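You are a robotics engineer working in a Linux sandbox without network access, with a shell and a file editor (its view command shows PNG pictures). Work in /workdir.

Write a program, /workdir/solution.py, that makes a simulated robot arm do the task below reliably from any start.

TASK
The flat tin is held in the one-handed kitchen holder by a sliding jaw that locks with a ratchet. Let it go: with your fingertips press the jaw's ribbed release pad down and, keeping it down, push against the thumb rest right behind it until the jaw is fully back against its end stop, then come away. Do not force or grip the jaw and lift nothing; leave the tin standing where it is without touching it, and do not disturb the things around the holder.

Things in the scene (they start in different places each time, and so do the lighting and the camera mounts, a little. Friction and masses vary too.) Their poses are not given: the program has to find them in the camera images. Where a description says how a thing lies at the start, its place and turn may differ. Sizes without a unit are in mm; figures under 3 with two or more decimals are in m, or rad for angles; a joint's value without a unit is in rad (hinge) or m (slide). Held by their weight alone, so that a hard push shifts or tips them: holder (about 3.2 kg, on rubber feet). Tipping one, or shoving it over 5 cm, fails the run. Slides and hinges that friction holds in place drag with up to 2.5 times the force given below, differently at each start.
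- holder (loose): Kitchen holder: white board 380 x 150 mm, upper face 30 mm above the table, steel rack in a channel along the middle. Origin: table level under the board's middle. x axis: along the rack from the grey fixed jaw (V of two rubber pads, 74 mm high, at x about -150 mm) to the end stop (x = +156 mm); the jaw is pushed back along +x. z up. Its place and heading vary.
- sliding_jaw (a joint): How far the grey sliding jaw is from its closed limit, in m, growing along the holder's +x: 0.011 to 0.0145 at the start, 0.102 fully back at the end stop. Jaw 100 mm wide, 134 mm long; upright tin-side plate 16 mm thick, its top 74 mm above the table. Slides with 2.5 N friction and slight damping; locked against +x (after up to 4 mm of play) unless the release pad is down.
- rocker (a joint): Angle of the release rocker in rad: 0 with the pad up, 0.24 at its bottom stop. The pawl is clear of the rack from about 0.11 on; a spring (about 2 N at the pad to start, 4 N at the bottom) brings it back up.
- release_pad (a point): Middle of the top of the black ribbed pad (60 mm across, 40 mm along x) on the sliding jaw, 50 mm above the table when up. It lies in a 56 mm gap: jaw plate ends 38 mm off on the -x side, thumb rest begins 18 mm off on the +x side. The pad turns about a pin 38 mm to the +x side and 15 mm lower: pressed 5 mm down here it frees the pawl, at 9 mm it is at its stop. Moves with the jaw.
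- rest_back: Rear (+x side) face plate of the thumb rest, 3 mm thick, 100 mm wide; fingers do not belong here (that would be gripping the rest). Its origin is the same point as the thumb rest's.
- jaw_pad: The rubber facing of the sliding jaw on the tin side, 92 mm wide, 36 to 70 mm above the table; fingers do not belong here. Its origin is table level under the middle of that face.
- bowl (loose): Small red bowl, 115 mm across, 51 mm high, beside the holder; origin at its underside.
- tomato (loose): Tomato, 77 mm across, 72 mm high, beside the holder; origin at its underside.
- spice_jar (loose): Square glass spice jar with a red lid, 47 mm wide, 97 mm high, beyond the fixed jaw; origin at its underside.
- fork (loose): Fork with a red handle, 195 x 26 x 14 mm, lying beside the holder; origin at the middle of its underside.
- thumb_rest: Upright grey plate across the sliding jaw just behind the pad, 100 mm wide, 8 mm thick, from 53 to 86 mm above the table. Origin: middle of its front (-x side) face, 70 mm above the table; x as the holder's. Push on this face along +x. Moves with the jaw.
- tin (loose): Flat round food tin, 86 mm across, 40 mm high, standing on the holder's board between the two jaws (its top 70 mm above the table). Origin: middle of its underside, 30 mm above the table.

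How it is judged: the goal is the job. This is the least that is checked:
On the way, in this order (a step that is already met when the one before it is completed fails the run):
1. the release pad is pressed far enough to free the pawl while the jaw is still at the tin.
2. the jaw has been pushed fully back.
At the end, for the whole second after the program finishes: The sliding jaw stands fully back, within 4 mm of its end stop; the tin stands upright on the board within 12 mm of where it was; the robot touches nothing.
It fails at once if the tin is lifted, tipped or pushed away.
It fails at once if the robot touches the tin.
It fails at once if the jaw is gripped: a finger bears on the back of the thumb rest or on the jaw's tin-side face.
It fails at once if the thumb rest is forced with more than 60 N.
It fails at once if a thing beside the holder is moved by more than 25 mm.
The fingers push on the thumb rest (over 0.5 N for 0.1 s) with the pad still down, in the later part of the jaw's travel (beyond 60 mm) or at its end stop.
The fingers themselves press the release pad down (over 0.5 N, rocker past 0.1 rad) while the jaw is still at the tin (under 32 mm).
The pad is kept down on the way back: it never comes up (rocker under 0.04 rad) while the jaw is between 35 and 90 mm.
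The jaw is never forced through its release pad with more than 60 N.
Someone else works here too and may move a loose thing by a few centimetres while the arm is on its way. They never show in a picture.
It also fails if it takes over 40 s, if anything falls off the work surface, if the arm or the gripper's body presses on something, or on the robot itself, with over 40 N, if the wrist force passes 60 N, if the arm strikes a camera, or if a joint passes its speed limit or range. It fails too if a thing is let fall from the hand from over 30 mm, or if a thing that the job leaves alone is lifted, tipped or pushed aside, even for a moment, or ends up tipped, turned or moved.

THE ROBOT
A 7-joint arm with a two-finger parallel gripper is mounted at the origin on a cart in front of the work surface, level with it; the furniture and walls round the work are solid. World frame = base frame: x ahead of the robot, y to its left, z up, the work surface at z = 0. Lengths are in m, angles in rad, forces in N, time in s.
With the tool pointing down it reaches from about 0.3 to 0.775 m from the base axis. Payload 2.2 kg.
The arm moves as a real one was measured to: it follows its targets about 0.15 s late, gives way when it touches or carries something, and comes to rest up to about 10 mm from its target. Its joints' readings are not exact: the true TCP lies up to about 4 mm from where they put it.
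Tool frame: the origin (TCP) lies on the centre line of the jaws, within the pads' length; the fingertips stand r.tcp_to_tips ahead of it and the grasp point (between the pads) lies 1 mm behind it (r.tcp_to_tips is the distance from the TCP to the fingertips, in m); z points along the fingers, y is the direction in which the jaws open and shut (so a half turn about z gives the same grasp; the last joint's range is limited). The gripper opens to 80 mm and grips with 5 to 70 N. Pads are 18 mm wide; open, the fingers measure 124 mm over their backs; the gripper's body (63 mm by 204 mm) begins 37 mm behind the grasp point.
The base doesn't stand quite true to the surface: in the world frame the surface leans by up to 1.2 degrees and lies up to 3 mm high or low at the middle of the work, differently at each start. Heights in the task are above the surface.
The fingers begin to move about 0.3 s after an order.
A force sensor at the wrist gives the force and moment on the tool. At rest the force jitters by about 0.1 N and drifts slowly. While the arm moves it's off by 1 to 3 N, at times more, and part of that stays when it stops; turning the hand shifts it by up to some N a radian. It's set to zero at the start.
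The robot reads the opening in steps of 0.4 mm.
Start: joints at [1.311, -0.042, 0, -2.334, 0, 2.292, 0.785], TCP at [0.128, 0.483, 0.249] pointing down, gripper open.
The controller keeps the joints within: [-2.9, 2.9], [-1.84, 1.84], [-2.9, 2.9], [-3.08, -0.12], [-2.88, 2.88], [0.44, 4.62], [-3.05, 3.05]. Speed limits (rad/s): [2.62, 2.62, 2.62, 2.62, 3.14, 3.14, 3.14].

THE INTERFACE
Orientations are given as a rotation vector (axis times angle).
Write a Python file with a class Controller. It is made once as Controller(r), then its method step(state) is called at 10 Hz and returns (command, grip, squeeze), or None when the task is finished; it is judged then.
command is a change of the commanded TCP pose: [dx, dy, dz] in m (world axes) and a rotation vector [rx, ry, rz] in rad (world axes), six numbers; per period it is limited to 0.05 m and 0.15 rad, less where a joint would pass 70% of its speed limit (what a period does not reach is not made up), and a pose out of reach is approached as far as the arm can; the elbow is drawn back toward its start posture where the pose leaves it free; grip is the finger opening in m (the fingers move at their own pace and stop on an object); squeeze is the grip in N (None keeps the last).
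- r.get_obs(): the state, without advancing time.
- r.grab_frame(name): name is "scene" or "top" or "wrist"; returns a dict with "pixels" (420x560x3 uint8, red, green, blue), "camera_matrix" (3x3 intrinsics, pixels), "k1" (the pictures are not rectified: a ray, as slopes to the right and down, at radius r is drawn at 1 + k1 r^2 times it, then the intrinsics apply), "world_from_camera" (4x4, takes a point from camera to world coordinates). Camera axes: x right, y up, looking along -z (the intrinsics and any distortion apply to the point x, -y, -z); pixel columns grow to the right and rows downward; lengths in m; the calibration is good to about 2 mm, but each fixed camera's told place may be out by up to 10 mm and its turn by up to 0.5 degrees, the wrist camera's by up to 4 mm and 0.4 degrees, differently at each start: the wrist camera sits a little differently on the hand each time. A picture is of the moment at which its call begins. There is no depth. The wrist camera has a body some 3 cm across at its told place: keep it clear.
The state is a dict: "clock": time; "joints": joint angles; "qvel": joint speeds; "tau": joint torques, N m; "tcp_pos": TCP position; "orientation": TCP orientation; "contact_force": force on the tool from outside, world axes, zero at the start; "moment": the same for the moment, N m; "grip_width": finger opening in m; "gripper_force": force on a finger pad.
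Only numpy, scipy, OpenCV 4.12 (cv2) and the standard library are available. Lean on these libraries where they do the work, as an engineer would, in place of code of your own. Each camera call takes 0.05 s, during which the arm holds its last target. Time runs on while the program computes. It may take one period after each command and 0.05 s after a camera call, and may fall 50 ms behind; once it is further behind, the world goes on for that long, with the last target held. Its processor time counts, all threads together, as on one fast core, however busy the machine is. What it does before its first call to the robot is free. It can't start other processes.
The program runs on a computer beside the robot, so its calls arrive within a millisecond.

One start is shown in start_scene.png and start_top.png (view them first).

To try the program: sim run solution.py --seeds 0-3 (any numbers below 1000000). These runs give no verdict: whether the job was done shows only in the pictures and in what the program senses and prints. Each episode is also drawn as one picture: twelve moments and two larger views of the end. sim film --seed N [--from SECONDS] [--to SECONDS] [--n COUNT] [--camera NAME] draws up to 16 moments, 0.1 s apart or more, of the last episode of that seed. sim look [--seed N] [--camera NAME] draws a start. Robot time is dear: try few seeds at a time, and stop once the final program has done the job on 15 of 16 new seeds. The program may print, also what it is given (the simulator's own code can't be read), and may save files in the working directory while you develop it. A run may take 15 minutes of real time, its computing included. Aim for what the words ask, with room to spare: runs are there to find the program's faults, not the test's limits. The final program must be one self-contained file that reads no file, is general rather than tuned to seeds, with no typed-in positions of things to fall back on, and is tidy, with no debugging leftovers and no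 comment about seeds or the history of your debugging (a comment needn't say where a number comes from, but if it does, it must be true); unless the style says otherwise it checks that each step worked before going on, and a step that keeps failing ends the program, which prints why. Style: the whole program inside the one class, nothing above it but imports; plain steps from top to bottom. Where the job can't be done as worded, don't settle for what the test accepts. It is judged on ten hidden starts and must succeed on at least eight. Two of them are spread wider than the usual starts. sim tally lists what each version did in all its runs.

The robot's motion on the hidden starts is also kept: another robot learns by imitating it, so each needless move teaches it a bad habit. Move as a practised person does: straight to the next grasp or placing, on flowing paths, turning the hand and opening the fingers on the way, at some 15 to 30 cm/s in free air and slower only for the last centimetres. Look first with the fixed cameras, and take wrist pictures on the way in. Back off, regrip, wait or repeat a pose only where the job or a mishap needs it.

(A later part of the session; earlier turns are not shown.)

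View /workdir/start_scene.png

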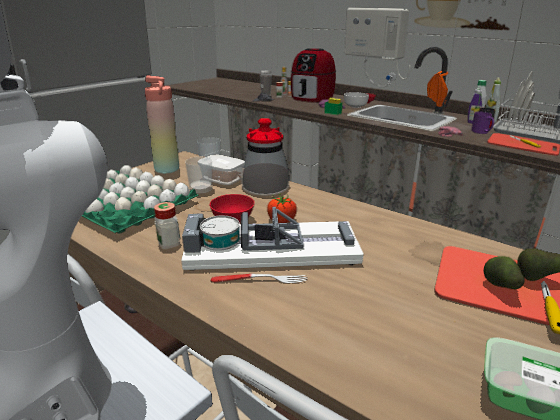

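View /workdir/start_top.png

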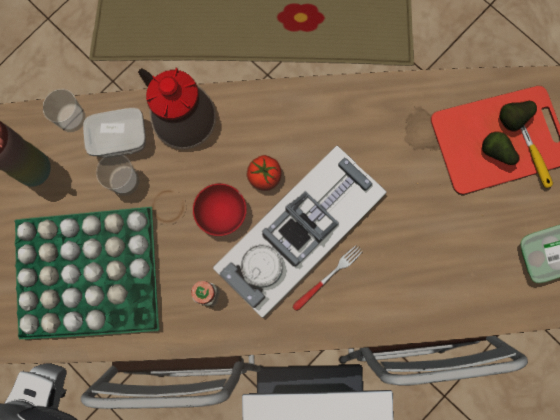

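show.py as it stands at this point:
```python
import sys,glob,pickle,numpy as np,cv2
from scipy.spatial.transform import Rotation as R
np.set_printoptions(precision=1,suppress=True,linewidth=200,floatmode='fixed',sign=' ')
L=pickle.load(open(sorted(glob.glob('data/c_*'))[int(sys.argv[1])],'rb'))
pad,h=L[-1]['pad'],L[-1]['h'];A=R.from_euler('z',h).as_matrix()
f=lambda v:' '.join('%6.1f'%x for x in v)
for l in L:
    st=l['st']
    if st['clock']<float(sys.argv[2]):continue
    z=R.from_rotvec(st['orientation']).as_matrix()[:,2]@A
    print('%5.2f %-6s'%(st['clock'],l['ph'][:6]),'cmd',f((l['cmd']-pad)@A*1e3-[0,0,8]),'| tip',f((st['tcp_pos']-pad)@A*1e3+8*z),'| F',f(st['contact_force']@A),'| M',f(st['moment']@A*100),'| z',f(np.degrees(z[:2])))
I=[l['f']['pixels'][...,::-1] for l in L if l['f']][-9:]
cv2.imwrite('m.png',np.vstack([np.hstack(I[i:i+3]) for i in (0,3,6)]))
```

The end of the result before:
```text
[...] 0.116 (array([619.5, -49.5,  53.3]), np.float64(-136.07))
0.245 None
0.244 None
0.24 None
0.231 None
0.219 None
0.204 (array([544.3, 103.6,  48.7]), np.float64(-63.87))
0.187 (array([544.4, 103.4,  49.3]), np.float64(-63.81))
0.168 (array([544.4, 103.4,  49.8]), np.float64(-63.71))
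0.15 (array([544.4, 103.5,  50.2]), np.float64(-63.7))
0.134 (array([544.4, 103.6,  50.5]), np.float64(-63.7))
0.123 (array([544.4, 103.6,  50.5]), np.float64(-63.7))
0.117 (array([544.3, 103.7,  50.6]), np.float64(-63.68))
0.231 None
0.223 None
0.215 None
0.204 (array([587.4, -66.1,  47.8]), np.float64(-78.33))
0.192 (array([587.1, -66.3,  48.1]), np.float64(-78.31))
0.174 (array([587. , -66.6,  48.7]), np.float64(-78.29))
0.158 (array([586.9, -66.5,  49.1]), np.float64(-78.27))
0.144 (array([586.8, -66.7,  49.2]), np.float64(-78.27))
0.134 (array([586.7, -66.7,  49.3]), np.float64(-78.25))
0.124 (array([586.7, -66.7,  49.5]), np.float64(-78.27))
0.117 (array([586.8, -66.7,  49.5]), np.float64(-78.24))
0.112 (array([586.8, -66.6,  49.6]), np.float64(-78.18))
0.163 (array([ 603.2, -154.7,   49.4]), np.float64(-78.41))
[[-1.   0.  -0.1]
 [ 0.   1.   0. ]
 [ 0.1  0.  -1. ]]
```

```bash
cd /workdir; cat solution.py devtail.py > dev.py; sim run dev.py --seeds 0; python3 show.py -1 0
```

View /workdir/m.png

```text
seed 0: ran (12.3 s)
  peaks (forces smoothed over 0.04 s; joint_speed as a share of its limit): {'wrist_N': 18.25, 'joint_speed': 0.23}
  printed:
    Done: the jaw stands 89.1 mm back.
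seed 0 drawn, picture: /workdir/pics/film_6_0.png
1 run
 0.00 fly_to cmd  -15.1 -717.5  186.6 | tip  -15.2 -723.5  186.6 | F    0.0    0.0    0.0 | M    0.2   -0.0   -0.2 | z    0.1    0.1
 0.15 fly_to cmd  -14.9 -705.5  186.6 | tip  -15.2 -723.5  186.6 | F   -0.0   -0.3    0.0 | M   -1.7   -0.5    0.1 | z    0.1    0.1
 0.25 fly_to cmd  -14.6 -687.5  186.6 | tip  -15.5 -721.8  186.0 | F    0.2   -0.9    0.2 | M   -9.7   -2.7    0.4 | z    0.2    0.1
 0.35 fly_to cmd  -14.1 -663.5  186.5 | tip  -17.1 -714.6  183.8 | F   -1.3   -2.6    1.0 | M  -13.4   -0.5    0.3 | z    0.5    0.2
 0.45 fly_to cmd  -13.7 -635.5  186.5 | tip  -19.4 -699.9  181.4 | F   -0.7   -0.9    0.9 | M  -12.5    1.9    0.3 | z    0.8    0.4
 0.55 fly_to cmd  -13.2 -607.5  186.4 | tip  -21.5 -678.1  180.3 | F   -0.5   -1.4   -2.1 | M   -9.8    5.7   -0.3 | z    1.2    0.4
 0.65 fly_to cmd  -12.7 -579.5  186.2 | tip  -22.6 -650.7  180.6 | F   -1.2   -2.0   -0.1 | M   -4.6    6.9    0.1 | z    1.4    0.2
 0.75 fly_to cmd  -12.2 -551.5  186.0 | tip  -22.3 -620.8  181.4 | F    2.5   -0.4    1.2 | M    1.2    6.3   -0.4 | z    1.5    0.1
 0.85 fly_to cmd  -11.7 -523.5  185.7 | tip  -21.0 -591.6  182.2 | F    0.8    1.7    0.2 | M    2.6    6.3   -0.4 | z    1.6    0.0
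 0.95 fly_to cmd  -11.3 -495.5  185.2 | tip  -19.3 -563.4  182.5 | F    1.4    0.7   -1.1 | M    1.4    4.8   -0.2 | z    1.6   -0.0
 1.05 fly_to cmd  -10.8 -467.5  184.7 | tip  -17.9 -535.5  182.4 | F   -0.3    0.0    0.5 | M    1.1    4.5   -0.4 | z    1.7   -0.1
 1.15 fly_to cmd  -10.3 -439.5  183.9 | tip  -16.9 -507.4  182.1 | F   -1.0    0.8   -0.1 | M    1.5    5.9    0.2 | z    1.7   -0.1
 1.25 fly_to cmd   -9.8 -411.5  183.0 | tip  -15.9 -479.2  181.7 | F   -0.1   -0.1   -0.1 | M    2.7    5.3    0.2 | z    1.7   -0.2
 1.35 fly_to cmd   -9.3 -383.5  181.9 | tip  -14.9 -451.0  181.2 | F   -0.8   -1.0   -2.2 | M    2.4    5.7   -0.4 | z    1.7   -0.2
 1.45 fly_to cmd   -8.8 -355.6  180.5 | tip  -12.9 -423.2  180.5 | F    0.5    1.7   -0.0 | M    3.6   11.3   -0.4 | z    1.8   -0.3
 1.55 fly_to cmd   -8.4 -327.6  178.8 | tip   -9.4 -395.9  180.1 | F   -0.9   -0.2    0.1 | M    4.1    6.0   -0.4 | z    1.8   -0.4
 1.65 fly_to cmd   -7.9 -299.7  176.8 | tip   -5.9 -369.1  180.9 | F   -1.1    0.1    1.6 | M    4.8    4.8   -0.5 | z    1.6   -0.6
 1.75 fly_to cmd   -7.4 -271.8  174.4 | tip   -3.1 -342.4  182.1 | F   -1.0   -0.0   -0.2 | M    3.6    3.8   -0.4 | z    1.4   -0.7
 1.85 fly_to cmd   -6.9 -243.9  171.5 | tip   -0.9 -315.3  181.9 | F   -0.8    1.6   -0.6 | M    4.0    4.2   -0.8 | z    1.4   -0.7
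 1.95 fly_to cmd   -6.4 -216.1  168.1 | tip    0.9 -287.6  180.3 | F   -1.6    2.3   -0.6 | M    3.9    5.3   -0.3 | z    1.6   -0.4
 2.05 fly_to cmd   -5.9 -188.4  164.0 | tip    2.4 -259.4  177.8 | F   -1.9    2.0    0.3 | M    4.8    5.7    0.1 | z    1.9    0.0
 2.15 fly_to cmd   -5.5 -160.8  159.0 | tip    3.4 -231.8  174.8 | F   -0.4   -0.4   -0.8 | M    2.4    6.5   -0.5 | z    2.2    0.4
 2.25 fly_to cmd   -5.0 -133.5  153.0 | tip    4.1 -204.7  171.2 | F   -0.9    1.5    1.2 | M    1.9    7.2   -0.4 | z    2.3    0.5
 2.35 fly_to cmd   -4.5 -108.1  146.2 | tip    4.8 -177.8  167.0 | F   -0.7    1.0   -0.4 | M    3.2    8.1   -0.7 | z    2.4    0.5
 2.45 fly_to cmd   -4.1  -86.0  138.8 | tip    5.5 -151.2  162.0 | F   -1.0    0.1   -0.5 | M    3.7    8.6   -0.9 | z    2.5    0.5
 2.55 fly_to cmd   -1.8  -59.3  127.0 | tip    6.2 -125.3  155.7 | F   -0.2    1.1    0.0 | M    4.4   10.3   -0.4 | z    2.7    0.5
 2.70 fly_to cmd   -3.1  -34.9  112.0 | tip    7.3  -92.2  144.4 | F   -0.8    1.2   -1.2 | M   12.4    7.2    0.4 | z    3.0    0.5
 2.85 fly_to cmd   -4.5  -16.5   96.8 | tip    7.5  -68.7  132.8 | F    0.2    2.3    0.6 | M    3.3    8.5   -1.0 | z    3.3    0.4
 3.00 fly_to cmd   -5.7   -3.4   80.9 | tip    7.4  -45.5  119.8 | F    1.8    2.4    0.6 | M    6.3    9.0   -0.6 | z    3.4    0.3
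 3.15 fly_to cmd   -6.8    4.1   66.4 | tip    5.9  -26.0  103.7 | F   -0.7    1.8   -0.7 | M    8.2    9.6   -0.5 | z    3.5    0.2
 3.30 fly_to cmd   -7.5    7.6   54.1 | tip    3.6  -12.4   86.4 | F   -0.2    2.1   -0.7 | M    7.7   11.9   -0.3 | z    3.6    0.0
 3.45 fly_to cmd   -7.9    8.4   45.5 | tip    1.5   -3.8   70.6 | F   -0.1    1.2    0.3 | M    6.6   11.8   -0.6 | z    3.7   -0.1
 3.60 reach_ cmd   -8.0    8.4   39.4 | tip   -0.1    0.6   57.8 | F   -0.1    0.7   -1.4 | M    5.6   11.8   -0.5 | z    3.7   -0.2
 3.75 reach_ cmd   -7.7    8.1   33.3 | tip   -1.4    2.1   48.5 | F   -0.5    1.2   -0.8 | M    4.1   12.4   -0.4 | z    3.6   -0.3
 3.85 reach_ cmd   -4.9    7.7   27.2 | tip   -2.1    2.2   44.1 | F   -0.7    1.6    0.1 | M    5.1   12.4   -0.8 | z    3.4   -0.3
 3.95 reach_ cmd   -2.0    7.5   20.9 | tip   -2.6    1.8   39.4 | F   -0.9    0.7   -0.3 | M    3.0   12.4   -0.6 | z    3.2   -0.4
 4.05 reach_ cmd    1.1    7.2   14.6 | tip   -2.2    2.0   33.5 | F   -0.7    1.2    0.2 | M    2.5   13.8   -0.7 | z    3.0   -0.5
 4.15 reach_ cmd    4.3    6.7   10.4 | tip   -0.3    2.8   26.7 | F   -0.3    1.7   -0.3 | M    5.3   12.5   -0.7 | z    2.9   -0.6
 4.25 reach_ cmd    6.8    6.7    7.5 | tip    2.5    3.3   19.6 | F   -0.0    1.7    0.3 | M    6.6   10.8   -0.9 | z    2.8   -0.7
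 4.35 reach_ cmd    9.3    6.7    5.7 | tip    5.4    3.2   13.6 | F   -0.0    1.6   -1.0 | M    6.0    8.6   -1.2 | z    2.6   -0.8
 4.45 reach_ cmd   11.8    6.7    4.5 | tip    7.5    3.0    9.8 | F   -1.0    1.0   -0.8 | M    5.1    9.0   -0.7 | z    2.4   -0.8
 4.55 reach_ cmd   14.3    6.7    3.7 | tip    9.4    3.1    7.8 | F   -1.3    1.0   -0.3 | M    5.5    9.4   -0.8 | z    2.3   -0.8
 4.65 reach_ cmd   16.8    6.7    3.2 | tip   11.4    3.6    6.0 | F   -0.8    1.3   -0.3 | M    4.8    8.7   -0.5 | z    2.2   -0.7
 4.75 reach_ cmd   19.3    6.7    2.9 | tip   11.9    4.0    5.0 | F   -1.7    0.3    2.3 | M  -15.1   41.5   -2.7 | z    2.1   -0.6
 4.85 press_ cmd   10.2    6.4   -0.1 | tip   12.0    4.3    4.4 | F   -3.1    0.0    2.8 | M  -25.6   58.6   -6.9 | z    2.0   -0.5
 4.95 press_ cmd   10.2    6.2   -3.1 | tip   11.9    4.5    4.0 | F   -3.6    0.0    3.2 | M  -22.5   57.4   -8.8 | z    1.9   -0.4
 5.05 press_ cmd   10.2    6.2   -6.1 | tip   11.4    4.0    3.6 | F   -0.2    1.4    0.2 | M    8.2    7.9   -0.5 | z    1.9   -0.4
 5.15 press_ cmd   10.2    6.1   -9.1 | tip   11.3    2.1    1.9 | F    0.5    0.4   -0.7 | M    2.4    8.3    0.1 | z    2.1   -0.5
 5.25 press_ cmd   10.2    6.1  -12.1 | tip   11.2    1.3   -0.6 | F   -0.4    1.9    1.8 | M    8.1   24.4   -0.9 | z    2.2   -0.5
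 5.35 press_ cmd   10.2    6.1  -15.1 | tip   10.6    1.4   -2.6 | F   -2.0    1.1    2.8 | M    6.2   33.5   -1.2 | z    2.1   -0.3
 5.45 press_ cmd   10.2    6.1  -18.1 | tip   10.1    1.4   -4.5 | F   -2.0    1.2    3.1 | M    7.2   44.6   -0.4 | z    2.0   -0.2
 5.55 press_ cmd   10.2    6.1  -20.6 | tip    9.6    1.3   -6.4 | F   -2.6    1.3    5.2 | M    4.3   48.6   -2.1 | z    2.0   -0.1
 5.65 press_ cmd   10.2    6.1  -22.9 | tip    9.3    1.3   -7.9 | F   -2.6    0.9    5.6 | M    5.1   53.3   -0.9 | z    1.9    0.0
 5.75 push_j cmd   12.0    5.6  -22.7 | tip    9.1    1.4   -8.7 | F   -1.1   -0.8   10.8 | M  -51.1    8.6   -4.4 | z    1.9    0.1
 5.85 push_j cmd   15.1    5.0  -22.3 | tip    9.1    1.4   -8.9 | F   -0.7   -0.9   13.3 | M  -47.8   -6.5   -2.3 | z    2.0    0.1
 5.95 push_j cmd   19.7    3.7  -21.4 | tip    9.2    1.6   -9.1 | F    0.1   -4.5   18.5 | M -138.4  -35.2   -5.6 | z    1.7   -0.0
 6.05 push_j cmd   25.8    2.3  -20.6 | tip    9.4    1.6   -9.0 | F   -2.4   -4.7   17.4 | M -135.7   31.3   -3.8 | z    1.1   -0.0
 6.15 push_j cmd   33.3    1.2  -20.0 | tip    9.6    1.6   -8.9 | F   -6.1   -3.7   15.6 | M -111.3  117.3   -3.2 | z    0.2    0.2
 6.25 push_j cmd   41.4    0.2  -19.3 | tip   11.5    1.7   -8.9 | F   -6.2   -3.5   15.8 | M -100.6  131.8   -2.0 | z   -0.7    0.5
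 6.35 push_j cmd   49.4   -0.8  -18.7 | tip   17.3    1.6   -8.9 | F   -6.4   -3.3   15.9 | M  -98.8  134.9   -0.6 | z   -1.2    0.6
 6.45 push_j cmd   57.4   -1.7  -18.2 | tip   25.7    1.5   -8.9 | F   -6.7   -2.9   14.0 | M  -85.5  126.9   -0.8 | z   -1.6    0.7
 6.55 push_j cmd   65.4   -2.4  -17.8 | tip   34.9    1.3   -8.9 | F   -4.9   -1.7   13.1 | M  -63.5  102.8   -1.3 | z   -1.8    0.6
 6.65 push_j cmd   73.4   -2.9  -17.5 | tip   43.7    1.2   -9.0 | F   -6.6   -0.2   12.6 | M  -43.2   87.4   -3.0 | z   -1.9    0.6
 6.75 push_j cmd   81.4   -3.2  -17.1 | tip   52.1    1.1   -9.1 | F   -6.3    0.0   12.8 | M  -29.5   78.3   -5.4 | z   -2.1    0.6
 6.85 push_j cmd   87.3   -3.5  -16.8 | tip   60.3    1.0   -9.1 | F   -7.0    0.9   13.0 | M  -20.4   76.5   -7.5 | z   -2.1    0.6
 6.95 push_j cmd   91.4   -3.6  -16.5 | tip   68.3    0.9   -9.2 | F   -6.1    0.0   12.2 | M  -11.0   71.4   -9.7 | z   -2.2    0.5
 7.05 push_j cmd   94.3   -3.7  -16.3 | tip   75.6    0.7   -9.3 | F   -5.6    1.3   11.3 | M    1.1   65.7  -10.7 | z   -2.3    0.5
 7.15 push_j cmd   96.8   -3.6  -16.1 | tip   81.1    0.6   -9.3 | F   -6.4    1.1   10.7 | M   14.1   62.6  -11.4 | z   -2.4    0.5
 7.25 push_j cmd   99.3   -3.5  -16.2 | tip   84.7    0.6   -9.3 | F   -5.9    1.4    9.1 | M   22.2   60.4  -12.8 | z   -2.5    0.5
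 7.35 push_j cmd  101.8   -3.3  -16.1 | tip   87.0    0.6   -9.3 | F   -6.5    2.0   10.1 | M   25.1   60.4  -14.6 | z   -2.6    0.4
 7.45 push_j cmd  104.3   -3.1  -16.0 | tip   89.1    0.5   -9.3 | F   -6.3    1.2    9.8 | M   22.6   64.0  -15.6 | z   -2.6    0.4
 7.55 push_j cmd  106.8   -3.0  -16.0 | tip   91.3    0.5   -9.4 | F   -6.5    1.4    9.7 | M   20.1   65.3  -16.6 | z   -2.7    0.3
 7.65 push_j cmd  109.3   -2.9  -16.0 | tip   93.8    0.4   -9.4 | F   -5.7    1.0    9.5 | M   21.0   65.1  -16.7 | z   -2.7    0.3
 7.75 push_j cmd  111.8   -2.7  -15.9 | tip   96.2    0.4   -9.4 | F   -5.9    0.5    9.6 | M   21.3   62.3  -17.7 | z   -2.7    0.2
 7.85 push_j cmd  114.3   -2.6  -15.9 | tip   97.2    0.4   -9.5 | F   -9.1    1.1    9.3 | M   15.5  119.1  -20.3 | z   -2.8    0.2
 7.95 come_a cmd  102.7   -2.6  -10.9 | tip   97.2    0.4   -9.4 | F  -10.9    1.5    8.5 | M   23.2  143.6  -22.1 | z   -3.0    0.3
 8.05 come_a cmd   98.0   -2.6   -2.9 | tip   97.1    0.4   -9.4 | F  -10.6    2.2    6.7 | M   34.4  138.9  -21.7 | z   -3.1    0.3
 8.15 come_a cmd   96.1   -2.6    8.1 | tip   96.6    0.3   -9.1 | F   -2.7    3.3    3.2 | M   56.0    5.7  -16.6 | z   -3.1    0.3
 8.25 come_a cmd   90.6   -2.6   22.1 | tip   96.3    0.4   -8.6 | F    2.0    2.7    1.3 | M   31.4  -62.5   -4.6 | z   -3.0    0.4
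 8.35 come_a cmd   88.3   -2.6   39.1 | tip   95.8    0.4   -3.5 | F    3.4    1.3    1.1 | M    1.8  -48.3    1.3 | z   -2.7    0.3
 8.45 come_a cmd   87.4   -2.6   57.1 | tip   90.1    0.2    8.6 | F    1.0    0.4   -0.1 | M    3.4   -7.3   -0.5 | z   -2.5    0.3
 8.55 come_a cmd   87.1   -2.6   75.1 | tip   82.6   -0.3   25.5 | F   -0.9    1.8   -0.7 | M    1.0    3.1   -0.1 | z   -2.3    0.3
 8.65 come_a cmd   86.9   -2.6   87.2 | tip   79.4   -0.2   44.4 | F    0.9    2.9   -1.5 | M    0.9    3.2   -0.6 | z   -2.0    0.3
 8.75 come_a cmd   86.9   -2.6   93.2 | tip   79.8    0.3   63.5 | F   -1.9    1.9    1.0 | M    3.5    0.1   -0.7 | z   -1.7    0.2
 8.85 come_a cmd   86.9   -2.6   96.2 | tip   81.3    0.2   80.0 | F    0.1    0.1   -0.2 | M    3.2   -1.8   -1.1 | z   -1.4    0.1
 8.95 come_a cmd   86.8   -2.6   97.8 | tip   82.4   -0.9   90.7 | F    1.2    0.6    0.6 | M    3.4   -1.9   -0.8 | z   -1.2    0.0
 9.05 come_a cmd   86.8   -2.6   98.5 | tip   82.9   -2.0   94.7 | F    0.3    1.1    0.7 | M    3.8   -0.9   -0.7 | z   -0.9   -0.1
 9.15 come_a cmd   86.8   -2.6   98.9 | tip   83.3   -2.7   94.7 | F   -0.5    1.2   -0.0 | M    1.5   -0.2   -1.1 | z   -0.7   -0.2
 9.25 come_a cmd   86.8   -2.6   99.1 | tip   83.6   -3.0   94.6 | F   -0.4    1.0    0.2 | M    4.2    1.7   -0.7 | z   -0.6   -0.2
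 9.35 come_a cmd   86.8   -2.6   99.2 | tip   83.8   -3.0   94.6 | F   -0.5    1.3   -0.0 | M    3.6    1.6   -0.9 | z   -0.5   -0.2
 9.45 come_a cmd   86.8   -2.6   99.2 | tip   83.8   -2.9   94.7 | F   -0.5    1.1    0.0 | M    3.7    2.0   -1.0 | z   -0.4   -0.2
 9.55 come_a cmd   86.8   -2.6   99.2 | tip   83.9   -2.7   94.8 | F   -0.5    1.2    0.0 | M    3.5    0.9   -0.1 | z   -0.3   -0.2
 9.65 come_a cmd   86.8   -2.6   99.3 | tip   83.9   -2.7   94.9 | F   -0.2    1.4    0.2 | M    3.7    1.4   -0.8 | z   -0.3   -0.2
 9.75 come_a cmd   86.8   -2.6   99.3 | tip   84.0   -2.7   94.9 | F   -0.1    1.2    0.0 | M    2.9    1.7   -0.1 | z   -0.2   -0.1
 9.85 come_a cmd   86.8   -2.6   99.3 | tip   84.1   -2.6   94.9 | F   -0.6    1.2    0.3 | M    3.7    2.3   -0.7 | z   -0.2   -0.1
 9.95 come_a cmd   86.8   -2.6   99.3 | tip   84.1   -2.6   94.9 | F   -0.5    1.1    0.2 | M    4.3    1.2   -0.6 | z   -0.2   -0.1
10.05 come_a cmd   86.8   -2.6   99.3 | tip   84.2   -2.5   94.9 | F   -0.3    1.2   -0.1 | M    2.6    2.2   -0.7 | z   -0.1   -0.1
10.15 come_a cmd   86.8   -2.6   99.3 | tip   84.2   -2.5   94.9 | F   -0.5    1.1   -0.1 | M    4.0    2.3   -0.2 | z   -0.1   -0.1
10.25 come_a cmd   86.8   -2.6   99.3 | tip   84.3   -2.5   94.9 | F   -0.2    0.9    0.3 | M    3.2    1.3   -0.1 | z   -0.1   -0.0
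10.35 come_a cmd   86.8   -2.6   99.3 | tip   84.3   -2.5   94.9 | F   -0.3    1.3   -0.0 | M    4.0    2.2   -1.0 | z   -0.1   -0.0
10.45 come_a cmd   86.8   -2.6   99.3 | tip   84.3   -2.4   94.9 | F   -0.5    1.1   -0.1 | M    3.9    2.3   -1.7 | z   -0.0   -0.0
10.55 come_a cmd   86.8   -2.6   99.3 | tip   84.4   -2.4   94.9 | F   -0.7    1.2    0.0 | M    3.6    3.3   -0.8 | z   -0.0   -0.0
10.65 come_a cmd   86.8   -2.6   99.3 | tip   84.4   -2.4   95.0 | F   -0.6    1.2    0.3 | M    3.1    2.5   -0.3 | z   -0.0   -0.0
10.75 come_a cmd   86.8   -2.6   99.3 | tip   84.4   -2.4   94.9 | F   -0.3    0.9   -0.0 | M    3.9    2.8   -0.8 | z   -0.0   -0.0
10.85 come_a cmd   86.8   -2.6   99.3 | tip   84.4   -2.4   94.9 | F   -0.4    1.1   -0.1 | M    3.6    2.6   -0.7 | z    0.0    0.0
10.95 end    cmd   86.8   -2.6   99.3 | tip   84.5   -2.4   94.9 | F   -0.5    1.2    0.1 | M    3.3    2.7   -0.6 | z    0.0    0.0
```

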